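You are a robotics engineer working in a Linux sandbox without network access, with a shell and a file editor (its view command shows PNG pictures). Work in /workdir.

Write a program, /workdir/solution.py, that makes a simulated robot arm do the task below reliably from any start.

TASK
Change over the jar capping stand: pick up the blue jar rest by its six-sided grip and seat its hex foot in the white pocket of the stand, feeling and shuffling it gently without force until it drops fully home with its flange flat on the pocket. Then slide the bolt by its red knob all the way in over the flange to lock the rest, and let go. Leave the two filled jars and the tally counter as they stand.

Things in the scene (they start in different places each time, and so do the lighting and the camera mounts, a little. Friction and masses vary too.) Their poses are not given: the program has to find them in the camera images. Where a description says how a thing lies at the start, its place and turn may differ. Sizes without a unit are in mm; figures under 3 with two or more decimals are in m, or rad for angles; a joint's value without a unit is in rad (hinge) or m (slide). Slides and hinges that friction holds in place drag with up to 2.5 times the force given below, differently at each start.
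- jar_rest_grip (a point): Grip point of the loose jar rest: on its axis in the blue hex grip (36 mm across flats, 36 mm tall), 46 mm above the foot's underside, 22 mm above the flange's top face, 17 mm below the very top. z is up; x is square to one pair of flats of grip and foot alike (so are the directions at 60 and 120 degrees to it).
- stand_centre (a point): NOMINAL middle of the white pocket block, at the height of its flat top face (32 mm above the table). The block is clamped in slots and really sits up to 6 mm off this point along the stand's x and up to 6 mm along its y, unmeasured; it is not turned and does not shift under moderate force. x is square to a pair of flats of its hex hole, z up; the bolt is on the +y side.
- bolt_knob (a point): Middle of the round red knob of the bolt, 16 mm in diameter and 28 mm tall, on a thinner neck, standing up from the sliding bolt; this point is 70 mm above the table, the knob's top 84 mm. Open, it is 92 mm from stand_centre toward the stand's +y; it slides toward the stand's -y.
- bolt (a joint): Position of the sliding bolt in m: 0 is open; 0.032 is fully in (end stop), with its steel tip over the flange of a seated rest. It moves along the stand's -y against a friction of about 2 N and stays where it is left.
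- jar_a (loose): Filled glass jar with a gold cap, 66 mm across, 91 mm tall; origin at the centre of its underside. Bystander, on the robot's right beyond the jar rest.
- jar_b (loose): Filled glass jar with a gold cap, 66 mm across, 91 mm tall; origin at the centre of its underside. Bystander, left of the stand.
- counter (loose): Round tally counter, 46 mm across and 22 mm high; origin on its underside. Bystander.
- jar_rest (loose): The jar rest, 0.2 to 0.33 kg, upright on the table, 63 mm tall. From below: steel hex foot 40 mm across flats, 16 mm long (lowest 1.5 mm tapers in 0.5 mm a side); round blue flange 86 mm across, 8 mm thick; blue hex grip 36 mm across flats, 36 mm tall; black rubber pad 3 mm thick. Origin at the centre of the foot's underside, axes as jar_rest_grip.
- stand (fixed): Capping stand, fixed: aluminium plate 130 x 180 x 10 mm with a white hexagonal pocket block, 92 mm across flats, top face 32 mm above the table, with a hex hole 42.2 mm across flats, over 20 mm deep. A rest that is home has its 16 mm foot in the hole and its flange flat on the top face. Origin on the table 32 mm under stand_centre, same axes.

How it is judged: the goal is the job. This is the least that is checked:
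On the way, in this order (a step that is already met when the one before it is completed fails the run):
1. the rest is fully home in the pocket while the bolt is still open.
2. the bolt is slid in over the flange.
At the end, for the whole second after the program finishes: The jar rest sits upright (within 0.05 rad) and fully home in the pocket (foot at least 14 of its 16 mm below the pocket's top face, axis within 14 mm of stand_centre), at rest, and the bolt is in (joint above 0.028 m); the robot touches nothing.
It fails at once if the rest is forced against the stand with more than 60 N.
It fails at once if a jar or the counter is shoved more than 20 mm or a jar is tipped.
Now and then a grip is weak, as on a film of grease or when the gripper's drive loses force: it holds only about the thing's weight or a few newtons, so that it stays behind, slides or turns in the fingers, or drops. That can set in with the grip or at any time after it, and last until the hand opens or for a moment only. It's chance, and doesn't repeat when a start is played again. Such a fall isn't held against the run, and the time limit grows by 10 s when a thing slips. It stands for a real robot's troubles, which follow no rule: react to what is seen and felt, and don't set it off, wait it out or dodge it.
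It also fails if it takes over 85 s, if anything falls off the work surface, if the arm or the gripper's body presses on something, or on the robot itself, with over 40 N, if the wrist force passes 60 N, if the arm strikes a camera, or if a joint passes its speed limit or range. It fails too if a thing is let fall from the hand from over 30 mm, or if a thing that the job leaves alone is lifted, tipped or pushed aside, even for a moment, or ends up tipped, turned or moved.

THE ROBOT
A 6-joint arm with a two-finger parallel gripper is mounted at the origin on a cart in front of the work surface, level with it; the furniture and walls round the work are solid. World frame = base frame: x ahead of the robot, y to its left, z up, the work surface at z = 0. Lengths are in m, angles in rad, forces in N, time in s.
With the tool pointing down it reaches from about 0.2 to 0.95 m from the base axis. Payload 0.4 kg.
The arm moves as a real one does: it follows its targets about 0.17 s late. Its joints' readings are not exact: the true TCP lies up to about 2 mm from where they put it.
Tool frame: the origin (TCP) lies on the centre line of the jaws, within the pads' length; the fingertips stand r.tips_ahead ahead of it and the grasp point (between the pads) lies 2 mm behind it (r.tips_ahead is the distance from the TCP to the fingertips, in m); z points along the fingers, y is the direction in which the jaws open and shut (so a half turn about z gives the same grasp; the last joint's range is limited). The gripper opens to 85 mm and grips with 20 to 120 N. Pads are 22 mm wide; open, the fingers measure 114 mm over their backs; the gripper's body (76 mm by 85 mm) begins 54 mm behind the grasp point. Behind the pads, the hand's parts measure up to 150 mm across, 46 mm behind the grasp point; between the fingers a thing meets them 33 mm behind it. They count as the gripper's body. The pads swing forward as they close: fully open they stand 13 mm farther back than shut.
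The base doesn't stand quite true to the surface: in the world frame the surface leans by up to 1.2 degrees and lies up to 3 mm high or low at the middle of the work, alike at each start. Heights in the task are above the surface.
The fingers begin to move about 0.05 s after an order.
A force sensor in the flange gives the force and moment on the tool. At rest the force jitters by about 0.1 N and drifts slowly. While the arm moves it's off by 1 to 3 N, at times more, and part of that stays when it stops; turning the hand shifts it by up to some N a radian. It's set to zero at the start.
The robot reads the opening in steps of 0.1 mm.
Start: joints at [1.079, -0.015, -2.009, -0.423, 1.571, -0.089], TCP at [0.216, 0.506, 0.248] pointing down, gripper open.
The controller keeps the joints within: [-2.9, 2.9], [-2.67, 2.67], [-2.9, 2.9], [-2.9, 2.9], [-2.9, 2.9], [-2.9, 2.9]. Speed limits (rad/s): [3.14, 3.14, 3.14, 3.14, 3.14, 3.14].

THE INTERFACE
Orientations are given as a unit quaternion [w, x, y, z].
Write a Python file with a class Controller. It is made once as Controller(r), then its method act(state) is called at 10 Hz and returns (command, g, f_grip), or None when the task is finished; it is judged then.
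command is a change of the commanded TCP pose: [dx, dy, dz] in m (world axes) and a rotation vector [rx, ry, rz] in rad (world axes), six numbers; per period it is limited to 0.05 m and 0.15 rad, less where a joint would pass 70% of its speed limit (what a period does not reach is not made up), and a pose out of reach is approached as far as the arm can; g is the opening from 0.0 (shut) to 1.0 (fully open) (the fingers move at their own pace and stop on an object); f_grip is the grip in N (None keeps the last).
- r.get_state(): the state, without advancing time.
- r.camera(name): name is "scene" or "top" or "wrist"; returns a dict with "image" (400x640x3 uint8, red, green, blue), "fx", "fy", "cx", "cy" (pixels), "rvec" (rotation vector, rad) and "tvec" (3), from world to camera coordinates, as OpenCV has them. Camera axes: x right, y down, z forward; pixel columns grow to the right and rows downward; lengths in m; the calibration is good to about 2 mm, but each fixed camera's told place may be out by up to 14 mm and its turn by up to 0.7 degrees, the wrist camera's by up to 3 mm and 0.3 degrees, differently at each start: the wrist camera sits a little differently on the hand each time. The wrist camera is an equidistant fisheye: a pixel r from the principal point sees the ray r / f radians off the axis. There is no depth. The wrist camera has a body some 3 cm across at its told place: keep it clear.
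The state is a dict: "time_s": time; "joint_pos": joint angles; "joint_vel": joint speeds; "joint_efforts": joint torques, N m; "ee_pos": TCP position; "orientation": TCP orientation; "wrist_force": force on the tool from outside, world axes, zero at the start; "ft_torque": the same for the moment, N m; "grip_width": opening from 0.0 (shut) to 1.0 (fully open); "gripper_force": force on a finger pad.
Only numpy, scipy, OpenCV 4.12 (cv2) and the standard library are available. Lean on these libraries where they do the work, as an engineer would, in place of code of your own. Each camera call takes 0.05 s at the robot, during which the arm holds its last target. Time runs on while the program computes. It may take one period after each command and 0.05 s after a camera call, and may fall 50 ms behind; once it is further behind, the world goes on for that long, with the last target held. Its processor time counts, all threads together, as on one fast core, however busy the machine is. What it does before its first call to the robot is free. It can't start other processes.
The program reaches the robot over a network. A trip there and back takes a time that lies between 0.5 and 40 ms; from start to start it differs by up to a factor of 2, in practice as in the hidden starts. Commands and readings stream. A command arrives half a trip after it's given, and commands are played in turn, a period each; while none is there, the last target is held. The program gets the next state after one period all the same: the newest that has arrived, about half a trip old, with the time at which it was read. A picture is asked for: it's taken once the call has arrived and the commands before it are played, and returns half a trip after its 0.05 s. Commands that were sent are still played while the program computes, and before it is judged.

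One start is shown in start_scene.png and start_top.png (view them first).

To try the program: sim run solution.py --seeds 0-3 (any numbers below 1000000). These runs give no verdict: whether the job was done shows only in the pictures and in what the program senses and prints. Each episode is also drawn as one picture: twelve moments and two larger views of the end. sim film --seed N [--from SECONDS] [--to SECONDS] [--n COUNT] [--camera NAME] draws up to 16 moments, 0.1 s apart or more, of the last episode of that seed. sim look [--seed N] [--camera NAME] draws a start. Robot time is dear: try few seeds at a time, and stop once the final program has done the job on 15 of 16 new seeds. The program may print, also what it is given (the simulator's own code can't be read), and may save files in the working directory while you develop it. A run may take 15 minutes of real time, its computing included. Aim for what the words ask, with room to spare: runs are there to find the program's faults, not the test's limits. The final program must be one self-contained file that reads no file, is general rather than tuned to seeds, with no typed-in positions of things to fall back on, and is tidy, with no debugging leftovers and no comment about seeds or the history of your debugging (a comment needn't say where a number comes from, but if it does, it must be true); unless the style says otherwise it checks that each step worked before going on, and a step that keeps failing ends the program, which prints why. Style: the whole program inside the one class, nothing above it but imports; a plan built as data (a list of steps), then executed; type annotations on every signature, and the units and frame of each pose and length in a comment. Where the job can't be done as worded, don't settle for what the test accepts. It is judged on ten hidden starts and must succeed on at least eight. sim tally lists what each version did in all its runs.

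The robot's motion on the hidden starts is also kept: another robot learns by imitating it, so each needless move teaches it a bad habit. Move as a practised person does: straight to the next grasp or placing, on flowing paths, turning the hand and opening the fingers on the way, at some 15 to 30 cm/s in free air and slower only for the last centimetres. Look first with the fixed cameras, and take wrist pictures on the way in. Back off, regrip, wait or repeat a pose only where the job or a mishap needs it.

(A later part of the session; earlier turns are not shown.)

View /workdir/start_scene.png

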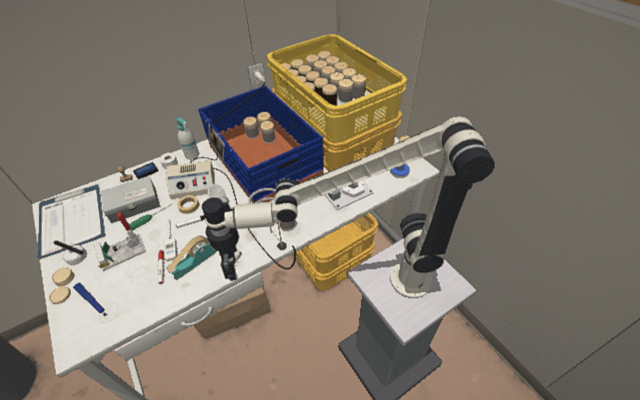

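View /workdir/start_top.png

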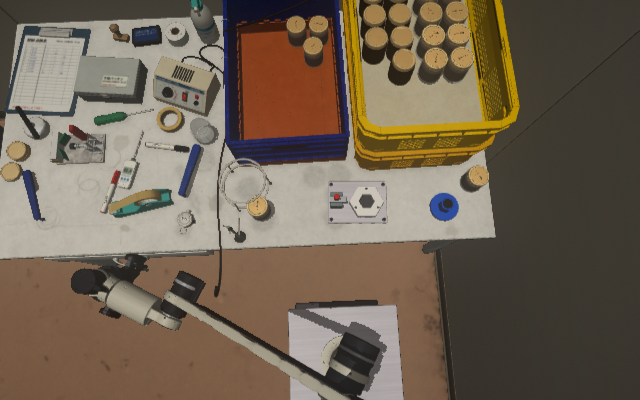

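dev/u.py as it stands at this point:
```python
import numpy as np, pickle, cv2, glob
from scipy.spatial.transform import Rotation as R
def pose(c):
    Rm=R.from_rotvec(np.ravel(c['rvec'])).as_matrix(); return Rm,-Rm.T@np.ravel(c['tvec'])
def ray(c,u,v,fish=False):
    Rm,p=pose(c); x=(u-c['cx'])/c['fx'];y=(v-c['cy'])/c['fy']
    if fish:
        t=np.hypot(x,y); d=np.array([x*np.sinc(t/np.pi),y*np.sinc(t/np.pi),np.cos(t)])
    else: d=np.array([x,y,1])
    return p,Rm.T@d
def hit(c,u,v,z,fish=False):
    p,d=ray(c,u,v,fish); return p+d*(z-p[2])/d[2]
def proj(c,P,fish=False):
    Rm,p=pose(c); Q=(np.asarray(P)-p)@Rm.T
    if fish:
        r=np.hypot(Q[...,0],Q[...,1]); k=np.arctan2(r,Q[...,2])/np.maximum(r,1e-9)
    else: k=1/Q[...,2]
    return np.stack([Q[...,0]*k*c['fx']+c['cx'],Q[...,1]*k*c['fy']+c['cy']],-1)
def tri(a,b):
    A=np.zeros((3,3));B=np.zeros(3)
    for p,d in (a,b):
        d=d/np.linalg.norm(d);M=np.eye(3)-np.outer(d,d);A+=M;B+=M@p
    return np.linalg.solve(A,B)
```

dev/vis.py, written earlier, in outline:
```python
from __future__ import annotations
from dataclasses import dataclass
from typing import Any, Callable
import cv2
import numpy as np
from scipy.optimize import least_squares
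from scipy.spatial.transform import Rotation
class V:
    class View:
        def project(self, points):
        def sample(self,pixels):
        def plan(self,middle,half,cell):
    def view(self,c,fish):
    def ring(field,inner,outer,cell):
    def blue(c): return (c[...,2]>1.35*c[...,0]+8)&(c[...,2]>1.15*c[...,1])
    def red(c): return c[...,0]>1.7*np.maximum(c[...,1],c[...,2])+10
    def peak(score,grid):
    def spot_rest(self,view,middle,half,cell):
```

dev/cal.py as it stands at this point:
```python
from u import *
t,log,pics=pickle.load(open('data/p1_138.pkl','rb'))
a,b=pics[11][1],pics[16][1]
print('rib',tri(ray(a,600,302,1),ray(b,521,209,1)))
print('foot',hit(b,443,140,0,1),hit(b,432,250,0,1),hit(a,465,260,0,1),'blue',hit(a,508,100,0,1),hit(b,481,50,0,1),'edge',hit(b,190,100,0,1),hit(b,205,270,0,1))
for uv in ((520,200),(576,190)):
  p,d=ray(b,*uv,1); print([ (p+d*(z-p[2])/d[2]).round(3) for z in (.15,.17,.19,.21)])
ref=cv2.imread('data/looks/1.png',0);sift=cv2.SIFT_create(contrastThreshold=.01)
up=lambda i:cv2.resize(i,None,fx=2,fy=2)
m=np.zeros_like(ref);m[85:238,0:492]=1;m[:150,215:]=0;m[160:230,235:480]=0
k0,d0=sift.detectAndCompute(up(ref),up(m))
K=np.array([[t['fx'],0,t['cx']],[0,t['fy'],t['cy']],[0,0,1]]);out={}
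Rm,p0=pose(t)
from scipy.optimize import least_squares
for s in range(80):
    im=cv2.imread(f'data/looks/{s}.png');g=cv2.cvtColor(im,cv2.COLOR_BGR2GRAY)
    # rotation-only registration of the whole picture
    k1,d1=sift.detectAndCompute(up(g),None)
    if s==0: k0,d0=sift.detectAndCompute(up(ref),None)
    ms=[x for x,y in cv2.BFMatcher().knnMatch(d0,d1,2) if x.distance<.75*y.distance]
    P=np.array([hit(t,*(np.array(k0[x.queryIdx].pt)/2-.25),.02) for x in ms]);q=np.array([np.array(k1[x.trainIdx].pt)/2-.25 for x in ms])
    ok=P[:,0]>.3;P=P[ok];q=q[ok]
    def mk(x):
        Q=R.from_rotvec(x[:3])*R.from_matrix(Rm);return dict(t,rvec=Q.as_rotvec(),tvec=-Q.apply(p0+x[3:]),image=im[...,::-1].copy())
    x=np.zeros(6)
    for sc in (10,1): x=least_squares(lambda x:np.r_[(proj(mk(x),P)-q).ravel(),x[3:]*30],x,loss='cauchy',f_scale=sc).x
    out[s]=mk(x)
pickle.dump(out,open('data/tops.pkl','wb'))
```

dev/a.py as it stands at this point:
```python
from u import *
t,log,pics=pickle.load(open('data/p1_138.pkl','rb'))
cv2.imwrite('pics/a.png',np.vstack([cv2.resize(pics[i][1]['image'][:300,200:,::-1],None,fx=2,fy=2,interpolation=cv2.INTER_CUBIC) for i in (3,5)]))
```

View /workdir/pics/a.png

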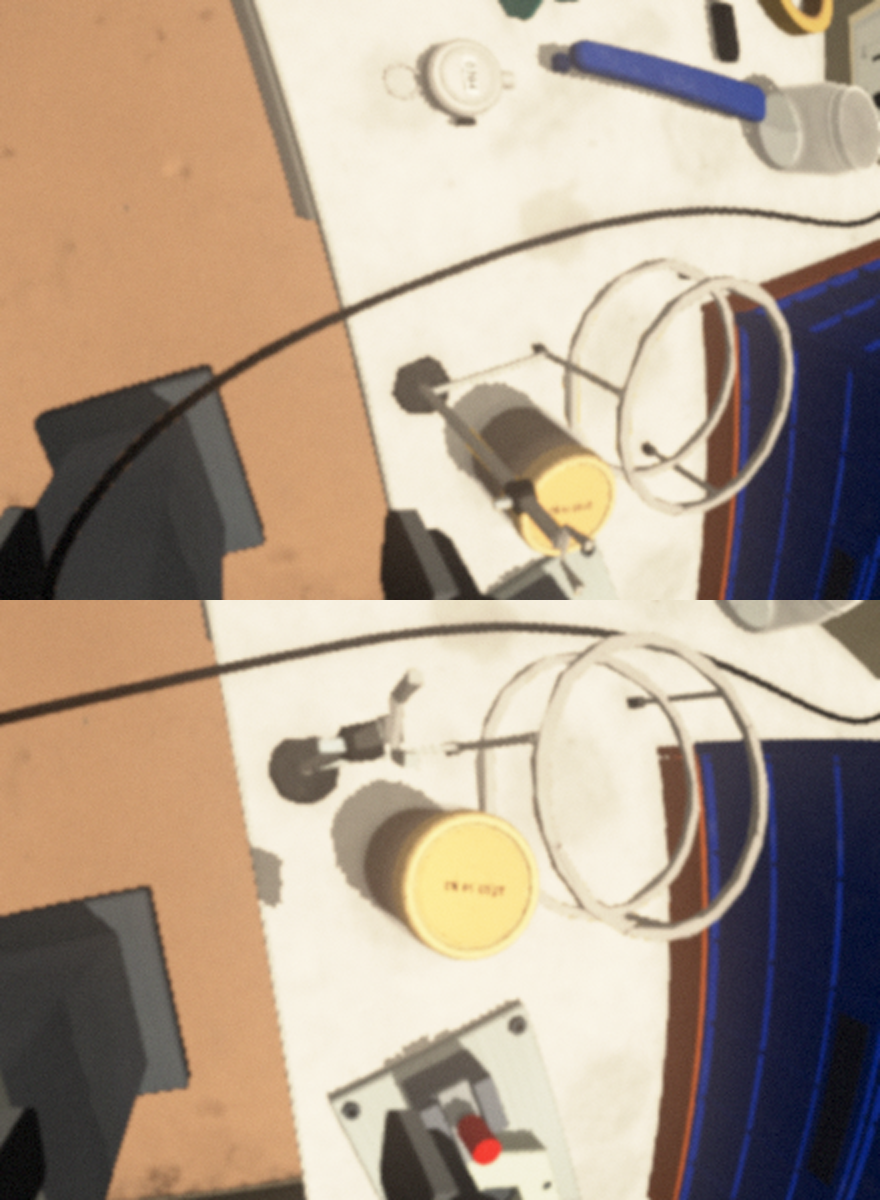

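```bash
cd /workdir; cat > dev/a.py <<'E'
from u import *
t,log,pics=pickle.load(open('data/p1_138.pkl','rb'))
a,b=pics[3][1],pics[5][1]
f=lambda p,q:tri(ray(a,200+p[0]/2,p[1]/2,1),ray(b,200+q[0]/2,(q[1]-600)/2,1)).round(3)
print('ringpost',f((622,395),(536,738)),f((712,492),(722,693)),'clamp top',f((588,547),(412,680)),f((573,585),(400,755)),'base',f((420,385),(303,768)),'jar',f((567,503),(472,885)))
print('cable',[f((344,313),q) for q in ((220,668),(300,652))])
E
python3 dev/a.py
```

```text
ringpost [0.451 0.297 0.096] [0.433 0.303 0.207] clamp top [0.369 0.307 0.204] [0.364 0.292 0.203] base [0.365 0.297 0.004] jar [0.418 0.24  0.087]
cable [array([0.331, 0.355, 0.011]), array([0.35 , 0.355, 0.023])]
```

```bash
cd /workdir; cat > dev/head.py <<'E'
"""Seat the jar rest in the capping stand and lock it with the bolt."""
from __future__ import annotations

from collections import deque
from typing import Any, Callable, Iterator, NamedTuple

import cv2
import numpy as np
from scipy.optimize import least_squares
from scipy.spatial.transform import Rotation


class Controller:
    """Finds the parts in the pictures, then works through a list of checked steps.

    Lengths are in m, angles in rad, forces in N and times in s. Poses and vectors are in the
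    world frame unless their comment names another frame.
    """

    # The jar rest, m, in its own frame: origin under the foot, z up, x square to a pair of flats.
    FOOT_LENGTH = 0.016
    FLANGE_TOP = 0.024
    FLANGE_RADIUS = 0.043
    GRIP_TOP = 0.060
    GRIP_WIDTH = 0.036
    PAD_TOP = 0.063
    PAD_RADIUS = 0.015

    # The stand and the jars, m; heights are above the table.
    POCKET_TOP = 0.032
    HOLE_WIDTH = 0.0422
    KNOB_TOP = 0.084
    KNOB_LENGTH = 0.028
    KNOB_RADIUS = 0.008
    KNOB_OPEN = 0.092  # from the pocket's nominal middle, along the stand's +y
    BOLT_TRAVEL = 0.032
    JAR_TOP = 0.091
    JAR_RADIUS = 0.033

    UP = np.array([0.0, 0.0, 1.0])

    class Mishap(Exception):
        """A step did not work out; the message says why."""

    class Pose(NamedTuple):
        """A frame given in its parent frame."""

        position: np.ndarray  # m
        rotation: Rotation

        def place(self, points: np.ndarray) -> np.ndarray:
            """Points of this frame (m), in the parent frame."""
            return self.rotation.apply(points) + self.position

        def chain(self, child: Controller.Pose) -> Controller.Pose:
            """A pose given in this frame, in the parent frame."""
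            return type(self)(self.place(child.position), self.rotation * child.rotation)

        def inverse(self) -> Controller.Pose:
            back = self.rotation.inv()
            return type(self)(-back.apply(self.position), back)

        def moved(self, shift: np.ndarray) -> Controller.Pose:
            """The same frame shifted by a vector of the parent frame (m)."""
            return type(self)(self.position + shift, self.rotation)

        def axis(self, index: int) -> np.ndarray:
            return self.rotation.as_matrix()[:, index]

    class View(NamedTuple):
        """One picture and the camera that took it."""

        image: np.ndarray  # red, green, blue, as floats
        camera: Controller.Pose  # world frame
        focal: np.ndarray  # pixels
        centre: np.ndarray  # pixels
        fisheye: bool

        def project(self, points: np.ndarray) -> np.ndarray:
            """Pixels at which world points (m) are seen."""
            ray = (points - self.camera.position) @ self.camera.rotation.as_matrix()
            off_axis = np.hypot(ray[..., :1], ray[..., 1:2]) + 1e-12
            if self.fisheye:
                scale = np.arctan2(off_axis, ray[..., 2:]) / off_axis
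            else:
                scale = 1.0 / ray[..., 2:]
            return ray[..., :2] * scale * self.focal + self.centre

        def colours(self, pixels: np.ndarray) -> np.ndarray:
            """Colours at a 2-D array of pixels; black outside the picture."""
            return cv2.remap(self.image, pixels.astype(np.float32), None, cv2.INTER_LINEAR)

        def plan(self, middle: np.ndarray, half: tuple[float, float],
                 cell: float) -> tuple[np.ndarray, np.ndarray]:
            """The picture laid on the level plane through `middle`, and each cell's world point.

            `half` is the extent either way along world x and y and `cell` the step, in m.
            """
            xs, ys = (np.arange(-extent, extent + cell / 2, cell) for extent in half)
            grid = np.stack(np.meshgrid(xs, ys, [0.0], indexing="ij"), -1)[:, :, 0] + middle
            return self.colours(self.project(grid)), grid

    class Edges(NamedTuple):
        """Points of a part's outline, matched to edges in one picture."""

        view: Controller.View
        points: np.ndarray  # m, in the part's frame
        pixels: np.ndarray  # where each point's edge was found
        normals: np.ndarray  # unit vectors across the edges, in the picture

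        def misfit(self, pose: Controller.Pose) -> np.ndarray:
            """Pixels by which each point misses its edge if the part is at `pose`."""
            miss = self.view.project(pose.place(self.points)) - self.pixels
            return np.sum(miss * self.normals, axis=1)

E
cat > dev/vision.py <<'E'
    # ------------------------------------------------------------------ picture helpers

    @classmethod
    def make_view(cls, shot: dict[str, Any], fisheye: bool) -> View:
        world = cls.Pose(np.ravel(shot["tvec"]), Rotation.from_rotvec(np.ravel(shot["rvec"])))
        return cls.View(shot["image"].astype(np.float32), world.inverse(),
                        np.array([shot["fx"], shot["fy"]]), np.array([shot["cx"], shot["cy"]]),
                        fisheye)

    @staticmethod
    def is_blue(colours: np.ndarray) -> np.ndarray:
        red, green, blue = np.moveaxis(colours, -1, 0)
        return (blue > 1.3 * red + 8) & (blue > 1.15 * green)

    @staticmethod
    def is_red(colours: np.ndarray) -> np.ndarray:
        red, green, blue = np.moveaxis(colours, -1, 0)
        return red > 1.6 * np.maximum(green, blue) + 10

    @staticmethod
    def ring_mean(field: np.ndarray, inner: float, outer: float, cell: float) -> np.ndarray:
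        """Mean of a plan's field over a ring round each cell; radii and cell size in m."""
        reach = int(outer / cell)
        radius = np.hypot(*np.mgrid[-reach:reach + 1, -reach:reach + 1]) * cell
        kernel = ((radius >= inner) & (radius <= outer)).astype(np.float32)
        return cv2.filter2D(field.astype(np.float32), -1, kernel / kernel.sum())

    @staticmethod
    def best_cell(score: np.ndarray, grid: np.ndarray) -> tuple[float, np.ndarray]:
        """The highest score of a plan and its world point (m)."""
        index = np.unravel_index(np.argmax(score), score.shape)
        return float(score[index]), grid[index].copy()

    @staticmethod
    def turn(yaw: float) -> Rotation:
        return Rotation.from_rotvec([0.0, 0.0, yaw])

    @staticmethod
    def spokes(angles: np.ndarray) -> tuple[np.ndarray, np.ndarray]:
        """Level unit vectors at the angles, and those a quarter turn anticlockwise of them."""
        cos, sin, zero = np.cos(angles), np.sin(angles), np.zeros_like(angles)
        return np.stack([cos, sin, zero], -1), np.stack([-sin, cos, zero], -1)

    @classmethod
    def hexagon(cls, width: float, count: int) -> tuple[np.ndarray, np.ndarray]:
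        """`count` points (m, part frame) on each side of a hexagon, and their tangents."""
        outward, tangents = cls.spokes(np.repeat(np.arange(6) * np.pi / 3, count))
        along = np.tile(np.linspace(-0.22, 0.22, count), 6)[:, None]
        return width * (outward / 2 + along * tangents), tangents

    @classmethod
    def cylinder(cls, view: View, pose: Pose, radius: float, low: float, high: float,
                 count: int) -> tuple[np.ndarray, np.ndarray]:
        """Points (m, part frame) on the outline that a cylinder shows, and their tangents."""
        outward, tangents = cls.spokes(np.arange(count) * 2 * np.pi / count)
        facing = outward @ pose.inverse().place(view.camera.position) > radius
        return radius * outward + np.where(facing, low, high)[:, None] * cls.UP, tangents

    @staticmethod
    def crossings(view: View, pose: Pose, points: np.ndarray,
                  tangents: np.ndarray) -> tuple[np.ndarray, np.ndarray]:
        """Pixels of an outline's points (m, part frame) and its outward normals there."""
        pixels = view.project(pose.place(points))
        along = view.project(pose.place(points + 0.001 * tangents)) - pixels
        normals = np.stack([-along[:, 1], along[:, 0]], -1)
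        return pixels, normals / np.linalg.norm(normals, axis=1, keepdims=True)

    @classmethod
    def trace(cls, view: View, pose: Pose, outline: tuple[np.ndarray, np.ndarray], reach: float,
              mix: tuple[float, float, float],
              fits: Callable[[np.ndarray, np.ndarray], np.ndarray]) -> Edges:
        """Search `reach` pixels across an outline for the steepest outward rise of a colour mix.

        `fits` tells from the colours inside and outside an edge whether it can be the right one.
        """
        pixels, normals = cls.crossings(view, pose, *outline)
        offsets = np.arange(-reach - 2.5, reach + 2.6, 0.5)  # pixels
        colours = view.colours(pixels[:, None] + offsets[:, None] * normals[:, None])
        level = colours @ np.array(mix)
        rise = level[:, 6:-4] - level[:, 4:-6]
        allowed = fits(colours[:, 1:-9], colours[:, 9:-1])
        rows = np.arange(len(rise))
        best = np.argmax((rise * allowed)[:, 1:-1], axis=1) + 1
        before, peak, after = (rise[rows, best + k] for k in (-1, 0, 1))
        found = allowed[rows, best] & (peak > 4) & (peak >= np.maximum(before, after))
        shift = offsets[best + 5] + 0.25 * (after - before) / (2 * peak - before - after + 1e-6)
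        return cls.Edges(view, outline[0][found], (pixels + shift[:, None] * normals)[found],
                         normals[found])

    @classmethod
    def align(cls, pose: Pose, edges: list[Edges], slack: tuple[float, ...],
              scatter: float) -> tuple[Pose, int]:
        """The pose that best fits the edges, and how many of them then fit within a pixel.

        `slack` is how far the pose may plausibly change along (m) and about (rad) the world
        axes, 0 for not at all; edges off by much over `scatter` pixels count little.
        """
        free = np.flatnonzero(slack)

        def changed(amounts: np.ndarray) -> Controller.Pose:
            change = np.zeros(6)
            change[free] = amounts * np.array(slack)[free]
            return cls.Pose(pose.position + change[:3],
                            Rotation.from_rotvec(change[3:]) * pose.rotation)

        def misfit(amounts: np.ndarray) -> np.ndarray:
            trial = changed(amounts)
            return np.concatenate([0.5 * amounts] + [part.misfit(trial) for part in edges])

        result = least_squares(misfit, np.zeros(len(free)), loss="cauchy", f_scale=scatter,
                               ftol=1e-3, max_nfev=8)
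        return changed(result.x), int(np.sum(np.abs(result.fun[len(free):]) < 1.0))

    # ------------------------------------------------------------------ finding the parts

    @classmethod
    def spot_rest(cls, view: View, near: np.ndarray, half: tuple[float, float]) -> Pose | None:
        """Rough pose of the rest from its blue disc, within `half` (m) of the foot point `near`."""
        cell = 0.003
        colours, grid = view.plan(near + cls.FLANGE_TOP * cls.UP, half, cell)
        blue = cls.is_blue(colours)
        disc = cls.ring_mean(blue, 0.020, 0.043, cell) - cls.ring_mean(blue, 0.047, 0.058, cell)
        score, middle = cls.best_cell(disc, grid)
        return cls.Pose(middle - cls.FLANGE_TOP * cls.UP, cls.turn(0.0)) if score > 0.4 else None

    @classmethod
    def spot_stand(cls, view: View, table: np.ndarray, half: tuple[float, float]) -> Pose | None:
        """Rough pose of the pocket: a dark hole in an even white ring, with a red knob beside it."""
        cell = 0.003
        colours, grid = view.plan(table + (cls.KNOB_TOP - 0.004) * cls.UP, half, cell)
        red = cls.is_red(colours)
        spots = cls.ring_mean(red, 0, 0.007, cell) - 4 * cls.ring_mean(red, 0.015, 0.024, cell)
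        count, labels = cv2.connectedComponents((spots > 0.4).astype(np.uint8))
        knobs = [(spots[labels == k].max(), grid[labels == k].mean(0)) for k in range(1, count)]

        colours, grid = view.plan(table + cls.POCKET_TOP * cls.UP, half, cell)
        light = np.log(colours.mean(-1) + 10)
        rim = cls.ring_mean(light, 0.026, 0.044, cell)
        uneven = np.sqrt(np.abs(cls.ring_mean(light ** 2, 0.026, 0.044, cell) - rim ** 2))
        holes = rim - uneven - cls.ring_mean(light, 0, 0.018, cell)

        best, pocket = 0.7, None
        for redness, knob in knobs:
            spacing = np.linalg.norm((grid - knob)[..., :2], axis=-1)
            score, hole = cls.best_cell(holes * (np.abs(spacing - cls.KNOB_OPEN) < 0.012), grid)
            if score + redness > best:
                best, side = score + redness, knob - hole
                pocket = cls.Pose(hole, cls.turn(np.arctan2(-side[0], side[1])))
        return pocket

    @classmethod
    def spot_jars(cls, view: View, table: np.ndarray, half: tuple[float, float]) -> np.ndarray:
        """World points (m) of the gold caps: even discs, more yellow than what is round them."""
        cell = 0.003
        colours, grid = view.plan(table + cls.JAR_TOP * cls.UP, half, cell)
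        yellow = np.log(colours[..., 1] + 10) - np.log(colours[..., 2] + 10)
        plain = np.median(yellow[colours.mean(-1) > np.percentile(colours.mean(-1), 70)])
        gold = (yellow > plain + 0.18) & (yellow < plain + 0.9)
        caps = cls.ring_mean(gold, 0, 0.030, cell) - cls.ring_mean(gold, 0.037, 0.047, cell)
        return grid[(caps == cv2.dilate(caps, np.ones((21, 21)))) & (caps > 0.45)]

    @classmethod
    def fit_rest(cls, view: View, guess: Pose, reaches: tuple[float, ...]) -> Pose | None:
        """Place and tilt of the rest from its flange and its black pad; its turn is kept."""
        def flange_edge(inside: np.ndarray, outside: np.ndarray) -> np.ndarray:
            return cls.is_blue(inside) & ~cls.is_blue(outside)

        def pad_edge(inside: np.ndarray, outside: np.ndarray) -> np.ndarray:
            return ~cls.is_blue(inside) & (inside[..., 2] < 0.8 * outside[..., 2])

        pose, matched = guess, 0
        for reach in reaches:
            flange = cls.cylinder(view, pose, cls.FLANGE_RADIUS, cls.FOOT_LENGTH, cls.FLANGE_TOP, 72)
            pad = cls.cylinder(view, pose, cls.PAD_RADIUS, cls.GRIP_TOP, cls.PAD_TOP, 36)
            edges = [cls.trace(view, pose, flange, reach, (1, 0, 0), flange_edge),
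                     cls.trace(view, pose, pad, reach, (0, 0, 1), pad_edge)]
            if len(edges[0].points) < 20 or len(edges[1].points) < 10:
                return None
            pose, matched = cls.align(pose, edges, (0.02, 0.02, 0.02, 0.2, 0.2, 0), reach / 5)
        return pose if matched >= 45 else None

    @classmethod
    def flat_scores(cls, view: View, rest: Pose, yaws: np.ndarray) -> np.ndarray:
        """For each trial turn of the rest about its axis, the contrast along its grip's edges."""
        count = 7
        points, tangents = (np.concatenate([cls.turn(yaw).apply(part) for yaw in yaws])
                            for part in cls.hexagon(cls.GRIP_WIDTH, count))
        eye = rest.inverse().place(view.camera.position)
        facing = np.sum(np.cross(tangents, cls.UP) * (eye - points), axis=1) / eye[2]
        weight = np.clip(facing / 0.2, 0, 1)
        scores = np.zeros(len(yaws))
        for height in (cls.FLANGE_TOP, cls.GRIP_TOP):
            pixels, normals = cls.crossings(view, rest, points + height * cls.UP, tangents)
            colours = view.colours(np.stack([pixels - 1.2 * normals, pixels + 1.2 * normals]))
            light = np.log(colours[..., 2] + 10)
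            step = np.tanh((light[1] - light[0]) / 0.2) * weight * cls.is_blue(colours).all(0)
            scores += np.abs(step.reshape(len(yaws), 6, count).mean(2)).sum(1)
        return scores

    @classmethod
    def spot_hole(cls, view: View, guess: Pose) -> Pose:
        """The pose within 35 mm and 0.15 rad of `guess` at which the hole's rim stands out best."""
        cell, reach = 0.001, 26  # m, cells
        colours, grid = view.plan(guess.position, (0.06, 0.06), cell)
        light = np.log(colours.mean(-1) + 10)
        slopes = np.stack([cv2.Sobel(light, -1, 0, 1), cv2.Sobel(light, -1, 1, 0)], -1)
        slopes /= np.linalg.norm(slopes, axis=-1, keepdims=True) + 0.3
        points, tangents = cls.hexagon(cls.HOLE_WIDTH, 18)
        trials = []
        for yaw in np.linspace(-0.15, 0.15, 5):
            rotation = cls.turn(yaw) * guess.rotation
            rows, columns = np.rint(rotation.apply(points)[:, :2].T / cell).astype(int) + reach
            rim = np.zeros((2 * reach + 1, 2 * reach + 1, 2), np.float32)
            rim[rows, columns] = rotation.apply(np.cross(tangents, cls.UP))[:, :2]
            score, middle = cls.best_cell(cv2.matchTemplate(slopes, rim, cv2.TM_CCORR),
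                                          grid[reach:-reach, reach:-reach])
            trials.append((score, cls.Pose(middle, rotation)))
        return max(trials, key=lambda trial: trial[0])[1]

    @classmethod
    def trace_hole(cls, view: View, guess: Pose) -> Edges | None:
        """The hole's rim in one picture, if most of it can be made out."""
        def rim_edge(inside: np.ndarray, outside: np.ndarray) -> np.ndarray:
            return ~cls.is_blue(inside) & (outside.sum(-1) > 1.04 * inside.sum(-1))

        pose = cls.spot_hole(view, guess)
        for reach in (2.5, 1.5):
            edges = cls.trace(view, pose, cls.hexagon(cls.HOLE_WIDTH, 10), reach,
                              (1 / 3, 1 / 3, 1 / 3), rim_edge)
            pose, matched = cls.align(pose, [edges], (0.01, 0.01, 0.005, 0, 0, 0.1), 0.4)
        return edges if matched >= 40 else None

    @classmethod
    def fit_knob(cls, view: View, near: np.ndarray) -> np.ndarray | None:
        """World point (m) of the middle of the knob's top, sought at the height of `near`."""
        def knob_edge(inside: np.ndarray, outside: np.ndarray) -> np.ndarray:
            return cls.is_red(inside) & ~cls.is_red(outside)

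        cell = 0.001
        colours, grid = view.plan(near, (0.045, 0.045), cell)
        redness = (colours[..., 0] - colours[..., 1]) * cls.is_red(colours)
        middle = cls.best_cell(cls.ring_mean(redness, 0, cls.KNOB_RADIUS, cell), grid)[1]
        pose, matched = cls.Pose(middle, cls.turn(0.0)), 0
        for reach in (10.0, 2.5):
            outline = cls.cylinder(view, pose, cls.KNOB_RADIUS, -cls.KNOB_LENGTH, 0.0, 36)
            edges = cls.trace(view, pose, outline, reach, (-1, 0.5, 0.5), knob_edge)
            pose, matched = cls.align(pose, [edges], (0.01, 0.01, 0.002, 0, 0, 0), reach / 5)
        return pose.position if matched >= 14 else None
E
cat dev/head.py dev/vision.py > dev/vis.py
cat > dev/t_top.py <<'E'
from u import *
import sys,time; sys.path.insert(0,'.')
import importlib; C=importlib.import_module(sys.argv[1]).Controller
np.set_printoptions(precision=3,suppress=True,linewidth=200)
T=pickle.load(open('data/tops.pkl','rb'));ims=[];tab=np.array([.42,0,0]);half=(.21,.66)
for s,c in T.items():
    w=C.make_view(c,False);t=time.process_time();r=C.spot_rest(w,tab,half);p=C.spot_stand(w,tab,half);j=C.spot_jars(w,tab,half);t=time.process_time()-t
    print(s,r.position[:2],p.position[:2],'%.0f'%np.degrees(p.rotation.as_rotvec()[2]),len(j),'%.3f'%np.linalg.norm(j[:,:2]-r.position[:2],axis=1).min(),'%.2f'%t,end=' | ' if s%2==0 else '\n')
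    im=c['image'][...,::-1].copy()
    for P,col in [(r.position,(0,255,255)),(p.position,(0,255,0))]+[(k,(0,0,255)) for k in j]: cv2.circle(im,w.project(P).round().astype(int),3,col,-1)
    ims.append(im[130:250,215:515])
cv2.imwrite('pics/a.png',np.vstack([np.hstack(ims[k:k+6]) for k in range(0,78,6)]))
E
cat > dev/a.py <<'E'
from u import *
from vis import Controller as C
import time
np.set_printoptions(precision=2,suppress=True,linewidth=200)
t,log,pics=pickle.load(open('data/p1_138.pkl','rb'))
tab=np.array([.42,0,0]);half=(.21,.66);w=C.make_view(t,False);r=C.spot_rest(w,tab,half);p=C.spot_stand(w,tab,half)
print(r.position,p.position);E=[]
for i in range(6,15):
    v=C.make_view(pics[i][1],True);t0=time.time();e=C.trace_hole(v,p);t0=time.time()-t0
    if e is None: print(i,None);continue
    E.append(e)
    a,n=C.align(C.spot_hole(v,p),[e],(.01,.01,.02,0,0,.1),.4);b,_=C.align(C.spot_hole(v,p),[e],(.01,.01,0,0,0,.1),.4)
    k=C.fit_knob(v,a.place(np.array([0,.092,.052])))
    print(i,a.position*1e3,np.degrees(a.rotation.as_rotvec()[2]).round(2),n,b.position*1e3,'%.3f'%t0,e.misfit(a).std().round(2),None if k is None else k*1e3)
a,n=C.align(a,E,(.01,.01,.02,0,0,.1),.4);print(a.position*1e3,n,[e.misfit(a).std().round(2) for e in E])
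yaws=np.radians(np.arange(0,60,2.))
for i in range(12,22):
    v=C.make_view(pics[i][1],True);t0=time.time();g=C.spot_rest(v,r.position,(.09,.09));f=g and C.fit_rest(v,g,(8,2.5));t0=time.time()-t0
    if f is None: print(i,None);continue
    s=C.flat_scores(v,f,yaws);print(i,f.position*1e3,np.degrees(f.rotation.as_rotvec()),'%.3f'%t0,2*s.argmax(),s.max().round(2),np.median(s).round(2))
    for R0,z0,z1 in ((.043,.016,.024),(.015,.06,.063)):
        e=C.trace(v,f,C.cylinder(v,f,R0,z0,z1,36),3,(1,0,0) if R0>.02 else (0,0,1),lambda a,b:np.ones(a.shape[:2],bool));print('    ',np.median(e.misfit(f)).round(2),end='')
    print()
E
python3 dev/t_top.py vis; python3 dev/a.py
```

View /workdir/pics/a.png

```text
0 [ 0.471 -0.201] [0.435 0.036] -16 2 0.162 0.13 | 1 [ 0.444 -0.138] [0.441 0.039] 17 4 0.232 0.08
2 [ 0.435 -0.288] [0.45  0.066] -16 3 0.111 0.08 | 3 [ 0.465 -0.171] [0.417 0.048] 1 2 0.225 0.08
4 [ 0.372 -0.276] [ 0.441 -0.036] -15 5 0.153 0.08 | 5 [ 0.384 -0.357] [0.438 0.033] -11 2 0.099 0.09
6 [ 0.396 -0.21 ] [0.423 0.072] 0 3 0.191 0.09 | 7 [ 0.465 -0.21 ] [ 0.426 -0.012] -10 2 0.186 0.08
8 [ 0.465 -0.366] [0.429 0.015] 15 2 0.128 0.08 | 9 [ 0.444 -0.189] [0.471 0.048] 15 2 0.214 0.08
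10 [ 0.459 -0.291] [ 0.432 -0.024] -13 2 0.105 0.07 | 11 [ 0.474 -0.114] [0.432 0.042] -20 3 0.267 0.08
12 [ 0.444 -0.309] [0.441 0.   ] -13 3 0.112 0.07 | 13 [ 0.411 -0.153] [ 0.411 -0.012] -12 2 0.229 0.07
14 [ 0.387 -0.186] [ 0.432 -0.003] 15 4 0.229 0.08 | 15 [ 0.429 -0.309] [ 0.426 -0.024] -17 4 0.109 0.08
16 [ 0.411 -0.246] [0.444 0.045] -3 3 0.160 0.07 | 17 [ 0.429 -0.273] [ 0.438 -0.006] -7 4 0.121 0.08
18 [ 0.444 -0.234] [0.453 0.   ] -12 4 0.142 0.08 | 19 [ 0.375 -0.246] [0.444 0.066] -18 3 0.192 0.07
20 [ 0.393 -0.126] [0.456 0.033] 0 2 0.283 0.08 | 21 [ 0.387 -0.276] [ 0.462 -0.015] -14 2 0.122 0.08
22 [ 0.441 -0.216] [ 0.453 -0.054] 6 3 0.171 0.07 | 23 [ 0.438 -0.159] [0.441 0.078] -15 2 0.250 0.08
24 [ 0.48  -0.294] [0.477 0.042] 2 4 0.099 0.08 | 25 [ 0.369 -0.267] [ 0.429 -0.153] -9 2 0.187 0.07
26 [ 0.432 -0.249] [0.438 0.045] 10 3 0.113 0.07 | 27 [ 0.39 -0.3 ] [0.423 0.012] -3 3 0.114 0.07
28 [ 0.384 -0.129] [ 0.42  -0.003] -20 2 0.248 0.07 | 29 [ 0.42 -0.36] [ 0.417 -0.039] -12 4 0.106 0.08
30 [ 0.375 -0.258] [0.447 0.033] 6 2 0.169 0.07 | 31 [ 0.45 -0.15] [ 0.435 -0.03 ] 1 2 0.240 0.07
32 [ 0.411 -0.288] [0.444 0.036] -4 4 0.136 0.07 | 33 [ 0.429 -0.225] [ 0.411 -0.075] -8 5 0.162 0.07
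34 [ 0.381 -0.192] [0.414 0.123] 8 2 0.228 0.08 | 35 [ 0.399 -0.306] [ 0.435 -0.054] 16 2 0.113 0.08
36 [ 0.411 -0.348] [0.42  0.057] -2 3 0.106 0.07 | 37 [ 0.372 -0.234] [0.435 0.018] 8 3 0.161 0.07
38 [ 0.462 -0.291] [0.441 0.054] 10 4 0.105 0.07 | 39 [ 0.408 -0.282] [ 0.45  -0.096] -6 3 0.152 0.07
40 [ 0.39  -0.234] [ 0.438 -0.003] -16 3 0.137 0.08 | 41 [ 0.384 -0.21 ] [0.441 0.048] 17 3 0.201 0.09
42 [ 0.378 -0.285] [ 0.414 -0.036] 6 2 0.164 0.08 | 43 [ 0.369 -0.243] [0.441 0.006] 15 3 0.206 0.07
44 [ 0.477 -0.279] [0.435 0.024] 17 3 0.111 0.07 | 45 [ 0.471 -0.246] [ 0.441 -0.054] 15 2 0.147 0.08
46 [ 0.42  -0.282] [ 0.42  -0.111] 9 4 0.098 0.08 | 47 [ 0.381 -0.261] [0.432 0.06 ] -13 2 0.134 0.08
48 [ 0.441 -0.192] [0.423 0.042] 10 3 0.211 0.08 | 49 [ 0.42  -0.198] [0.444 0.009] 6 3 0.187 0.08
50 [ 0.417 -0.186] [0.459 0.09 ] 17 2 0.225 0.07 | 51 [ 0.393 -0.234] [0.462 0.006] -9 2 0.199 0.08
52 [ 0.426 -0.321] [ 0.42  -0.066] -18 2 0.108 0.08 | 53 [ 0.465 -0.174] [0.429 0.03 ] 16 3 0.219 0.09
54 [ 0.447 -0.243] [0.423 0.057] 2 3 0.165 0.08 | 55 [ 0.39  -0.216] [0.435 0.003] -10 2 0.196 0.08
56 [ 0.474 -0.156] [ 0.432 -0.024] 9 3 0.202 0.08 | 57 [ 0.42  -0.234] [ 0.414 -0.051] -8 3 0.168 0.08
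58 [ 0.381 -0.276] [0.432 0.069] -9 2 0.163 0.08 | 59 [ 0.471 -0.174] [ 0.411 -0.039] -7 3 0.219 0.09
60 [ 0.432 -0.24 ] [ 0.441 -0.108] 23 2 0.164 0.08 | 61 [ 0.36  -0.327] [0.459 0.039] 9 3 0.133 0.08
62 [ 0.378 -0.156] [0.45  0.087] -6 4 0.242 0.08 | 63 [ 0.393 -0.255] [ 0.45  -0.063] -2 3 0.166 0.08
64 [ 0.363 -0.18 ] [ 0.438 -0.075] -2 5 0.250 0.08 | 65 [ 0.387 -0.192] [0.429 0.054] -6 4 0.225 0.08
66 [ 0.39  -0.252] [ 0.45  -0.021] 4 3 0.159 0.08 | 67 [ 0.372 -0.201] [0.465 0.06 ] -7 2 0.195 0.08
68 [ 0.435 -0.15 ] [0.444 0.036] 8 2 0.217 0.08 | 69 [ 0.366 -0.285] [0.444 0.066] 10 2 0.155 0.08
70 [ 0.42  -0.171] [0.438 0.09 ] 21 2 0.204 0.08 | 71 [ 0.432 -0.231] [ 0.435 -0.075] 3 2 0.161 0.09
72 [ 0.378 -0.339] [0.459 0.042] -14 2 0.120 0.08 | 73 [ 0.366 -0.234] [0.465 0.06 ] 19 2 0.195 0.08
74 [ 0.438 -0.183] [0.411 0.045] 7 3 0.203 0.08 | 75 [ 0.426 -0.216] [0.45  0.012] 12 3 0.201 0.08
76 [ 0.432 -0.162] [0.456 0.057] 6 2 0.215 0.08 | 77 [ 0.477 -0.315] [0.426 0.042] -8 3 0.113 0.08
78 [ 0.408 -0.159] [0.444 0.114] 15 5 0.246 0.08 | 79 [ 0.432 -0.183] [0.444 0.063] -22 2 0.223 0.08
[ 0.44 -0.14  0.  ] [0.44 0.04 0.03]
6 None
7 [449.27  18.57  28.86] 18.11 60 [448.34  20.02  32.  ] 0.036 0.15 [426.36 105.9   71.18]
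8 [449.35  19.85  29.3 ] 18.03 60 [448.63  20.67  32.  ] 0.039 0.14 [425.1  109.12  75.74]
9 [449.36  20.47  29.32] 17.81 60 [448.73  20.97  32.  ] 0.037 0.16 [425.09 110.62  75.09]
10 [449.3   20.62  29.7 ] 17.85 59 [448.7   21.04  32.  ] 0.037 0.21 [425.16 111.07  73.96]
11 [448.73  21.2   32.12] 17.85 60 [448.74  21.19  32.  ] 0.037 0.26 None
12 [448.83  21.34  31.23] 17.8 60 [448.76  21.37  32.  ] 0.036 0.23 None
13 [448.85  21.97  31.35] 17.6 60 [448.81  21.93  32.  ] 0.037 0.13 None
14 [448.92  22.78  31.47] 17.63 46 [448.9   22.68  32.  ] 0.039 0.11 None
[448.55  21.39  33.23] 426 [np.float64(0.66), np.float64(0.36), np.float64(0.23), np.float64(0.25), np.float64(0.28), np.float64(0.27), np.float64(0.51), np.float64(0.8)]
12 [ 451.   -161.82   -1.05] [ 2.34  0.18 -0.02] 0.024 42 4.25 3.09
     0.06     0.16
13 [ 450.94 -162.17   -1.47] [ 0.6   1.06 -0.01] 0.031 44 5.2 3.92
     -0.06     0.78
14 [ 450.82 -160.81   -0.99] [ 0.59  1.42 -0.01] 0.028 40 4.58 3.17
     -0.11     0.93
15 [ 451.06 -159.75   -0.63] [0.97 0.31 0.  ] 0.025 44 3.08 2.38
     -0.01     1.21
16 [ 451.28 -159.78   -0.77] [ 0.22 -0.33  0.  ] 0.022 40 2.43 1.7
     -0.07     1.05
17 [ 451.22 -159.63   -0.72] [ 0.48 -0.34  0.  ] 0.024 42 2.39 1.67
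     -0.09     1.13
18 [ 450.93 -159.94   -0.98] [-0.46 -0.2  -0.  ] 0.025 40 2.43 1.76
     -0.05     1.27
19 [ 450.55 -159.78   -0.78] [-0.48  0.05 -0.  ] 0.026 40 2.47 1.81
     -0.07     1.16
20 [ 450.52 -159.07    0.17] [ 0.76 -0.49  0.  ] 0.020 42 2.17 1.74
     -0.04     1.3
21 [ 450.17 -159.57   -0.54] [-0.24  0.9  -0.01] 0.019 42 2.5 1.85
     -0.05     0.87
```

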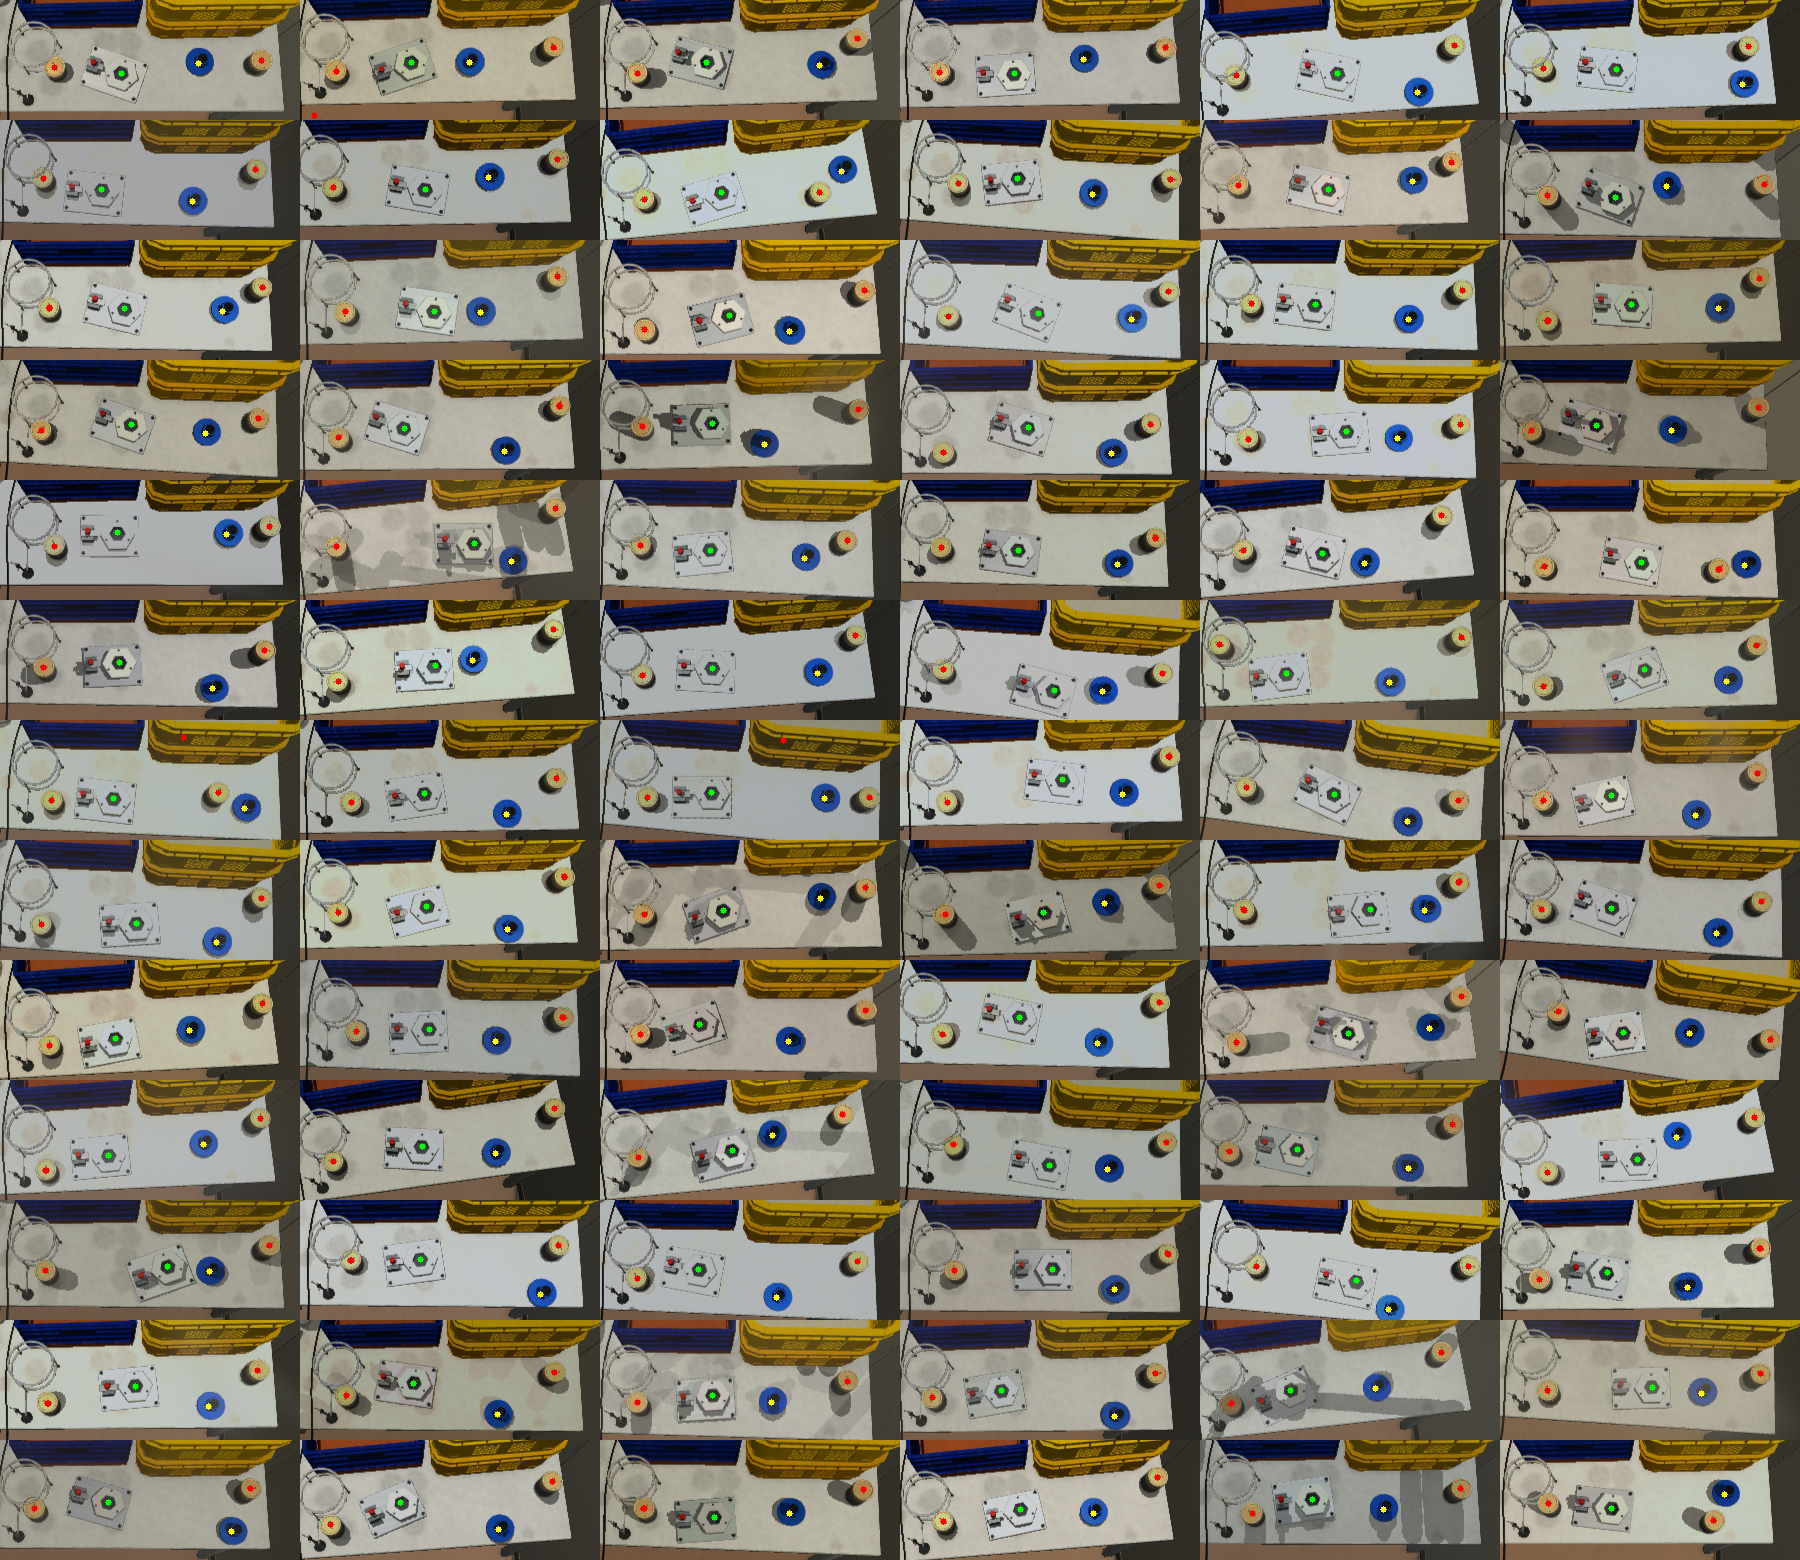

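```bash
cd /workdir; cat > dev/a.py <<'E'
from u import *
from vis import Controller as C
from scipy.optimize import least_squares
np.set_printoptions(precision=2,suppress=True,linewidth=200)
t,log,pics=pickle.load(open('data/p1_138.pkl','rb'))
tab=np.array([.42,0,0]);half=(.21,.66);w=C.make_view(t,False);r=C.spot_rest(w,tab,half);p=C.spot_stand(w,tab,half)
def vel(i):
    _,c,a,b=pics[i];Rt=R.from_quat(b['orientation'],scalar_first=True);return (b['ee_pos']+Rt.apply([.0806,.0061,-.126])-pose(c)[1])/.05
H=[];F=[];Pd=[]
for i in range(7,15):
    v=C.make_view(pics[i][1],True);H.append((C.trace_hole(v,p),vel(i)))
p,_=C.align(C.spot_hole(H[3][0].view,p),[h[0] for h in H],(.01,.01,.02,0,0,.1),.4)
for i in range(12,22):
    v=C.make_view(pics[i][1],True);f=C.fit_rest(v,C.spot_rest(v,r.position,(.09,.09)),(8,2.5))
    F.append((C.trace(v,f,C.cylinder(v,f,.043,.016,.024,72),2,(1,0,0),lambda a,b:C.is_blue(a)&~C.is_blue(b)),vel(i)))
    Pd.append((C.trace(v,f,C.cylinder(v,f,.015,.06,.063,36),3,(0,0,1),lambda a,b:~C.is_blue(a)),vel(i)))
names='hx hy hz hyaw rx ry rz tx ty bh bf bp focal k lag cx cy cz pr'.split()
def res(x):
    o=[]
    hp=C.Pose(p.position+x[:3]*1e-3,C.turn(x[3]*.01745)*p.rotation);rp=C.Pose(f.position+x[4:7]*1e-3,R.from_rotvec([x[7]*.01745,x[8]*.01745,0]))
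    for L,P,b in ((H,hp,x[9]),(F,rp,x[10]),(Pd,rp,x[11])):
        for e,vv in L:
            v=e.view;v=v._replace(focal=v.focal*(1+x[12]/100),camera=C.Pose(v.camera.position-vv*x[14]*1e-3,v.camera.rotation*R.from_rotvec(x[15:18]*.01745)))
            pts=e.points.copy()
            if L is Pd: pts[:,:2]*=1+x[18]/15
            px=v.project(P.place(pts));d=(px-v.centre)/v.focal;px=v.centre+d*v.focal*(1+x[13]/100*(d**2).sum(1,keepdims=True))
            o.append(((px-e.pixels)*e.normals).sum(1)-b)
    return np.concatenate(o)
for extra in ([],[14],[12],[13],[15,16,17],[14,15,16,17],[13,15,16,17],[12,13,14,15,16,17]):
    fr=list(range(11))+[18]+extra
    def g(y):
        x=np.zeros(19);x[fr]=y;return res(x)
    s=least_squares(g,np.zeros(len(fr)),loss='cauchy',f_scale=.3);x=np.zeros(19);x[fr]=s.x
    print('cost %.1f'%s.cost,'hz %.1f rz %.1f'%(p.position[2]*1e3+x[2],f.position[2]*1e3+x[6]),{names[k]:round(float(x[k]),2) for k in fr[7:]})
E
python3 dev/a.py
```

```text
cost 53.6 hz 34.4 rz 4.5 {'tx': -0.17, 'ty': 0.54, 'bh': 0.42, 'bf': 1.12, 'pr': -1.28}
cost 51.9 hz 34.6 rz 4.0 {'tx': -0.13, 'ty': 0.52, 'bh': 0.44, 'bf': 1.01, 'pr': -1.24, 'lag': 1.91}
cost 53.4 hz 35.5 rz 5.4 {'tx': -0.18, 'ty': 0.54, 'bh': 0.42, 'bf': 1.06, 'pr': -1.26, 'focal': -0.47}
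cost 52.7 hz 33.7 rz 4.0 {'tx': -0.1, 'ty': 0.52, 'bh': 0.4, 'bf': 1.03, 'pr': -1.26, 'k': 1.51}
cost 29.7 hz 34.7 rz 4.1 {'tx': -0.04, 'ty': 0.19, 'bh': 0.45, 'bf': 1.14, 'pr': -1.28, 'cx': 0.22, 'cy': 0.37, 'cz': -0.2}
cost 29.5 hz 34.7 rz 4.1 {'tx': -0.04, 'ty': 0.18, 'bh': 0.45, 'bf': 1.16, 'pr': -1.28, 'lag': -0.38, 'cx': 0.24, 'cy': 0.38, 'cz': -0.2}
cost 29.6 hz 34.6 rz 4.0 {'tx': -0.03, 'ty': 0.2, 'bh': 0.45, 'bf': 1.13, 'pr': -1.27, 'k': 0.17, 'cx': 0.23, 'cy': 0.36, 'cz': -0.2}
cost 29.4 hz 35.2 rz 4.5 {'tx': -0.07, 'ty': 0.18, 'bh': 0.45, 'bf': 1.14, 'pr': -1.28, 'focal': -0.21, 'k': 0.3, 'lag': -0.18, 'cx': 0.22, 'cy': 0.38, 'cz': -0.18}
```

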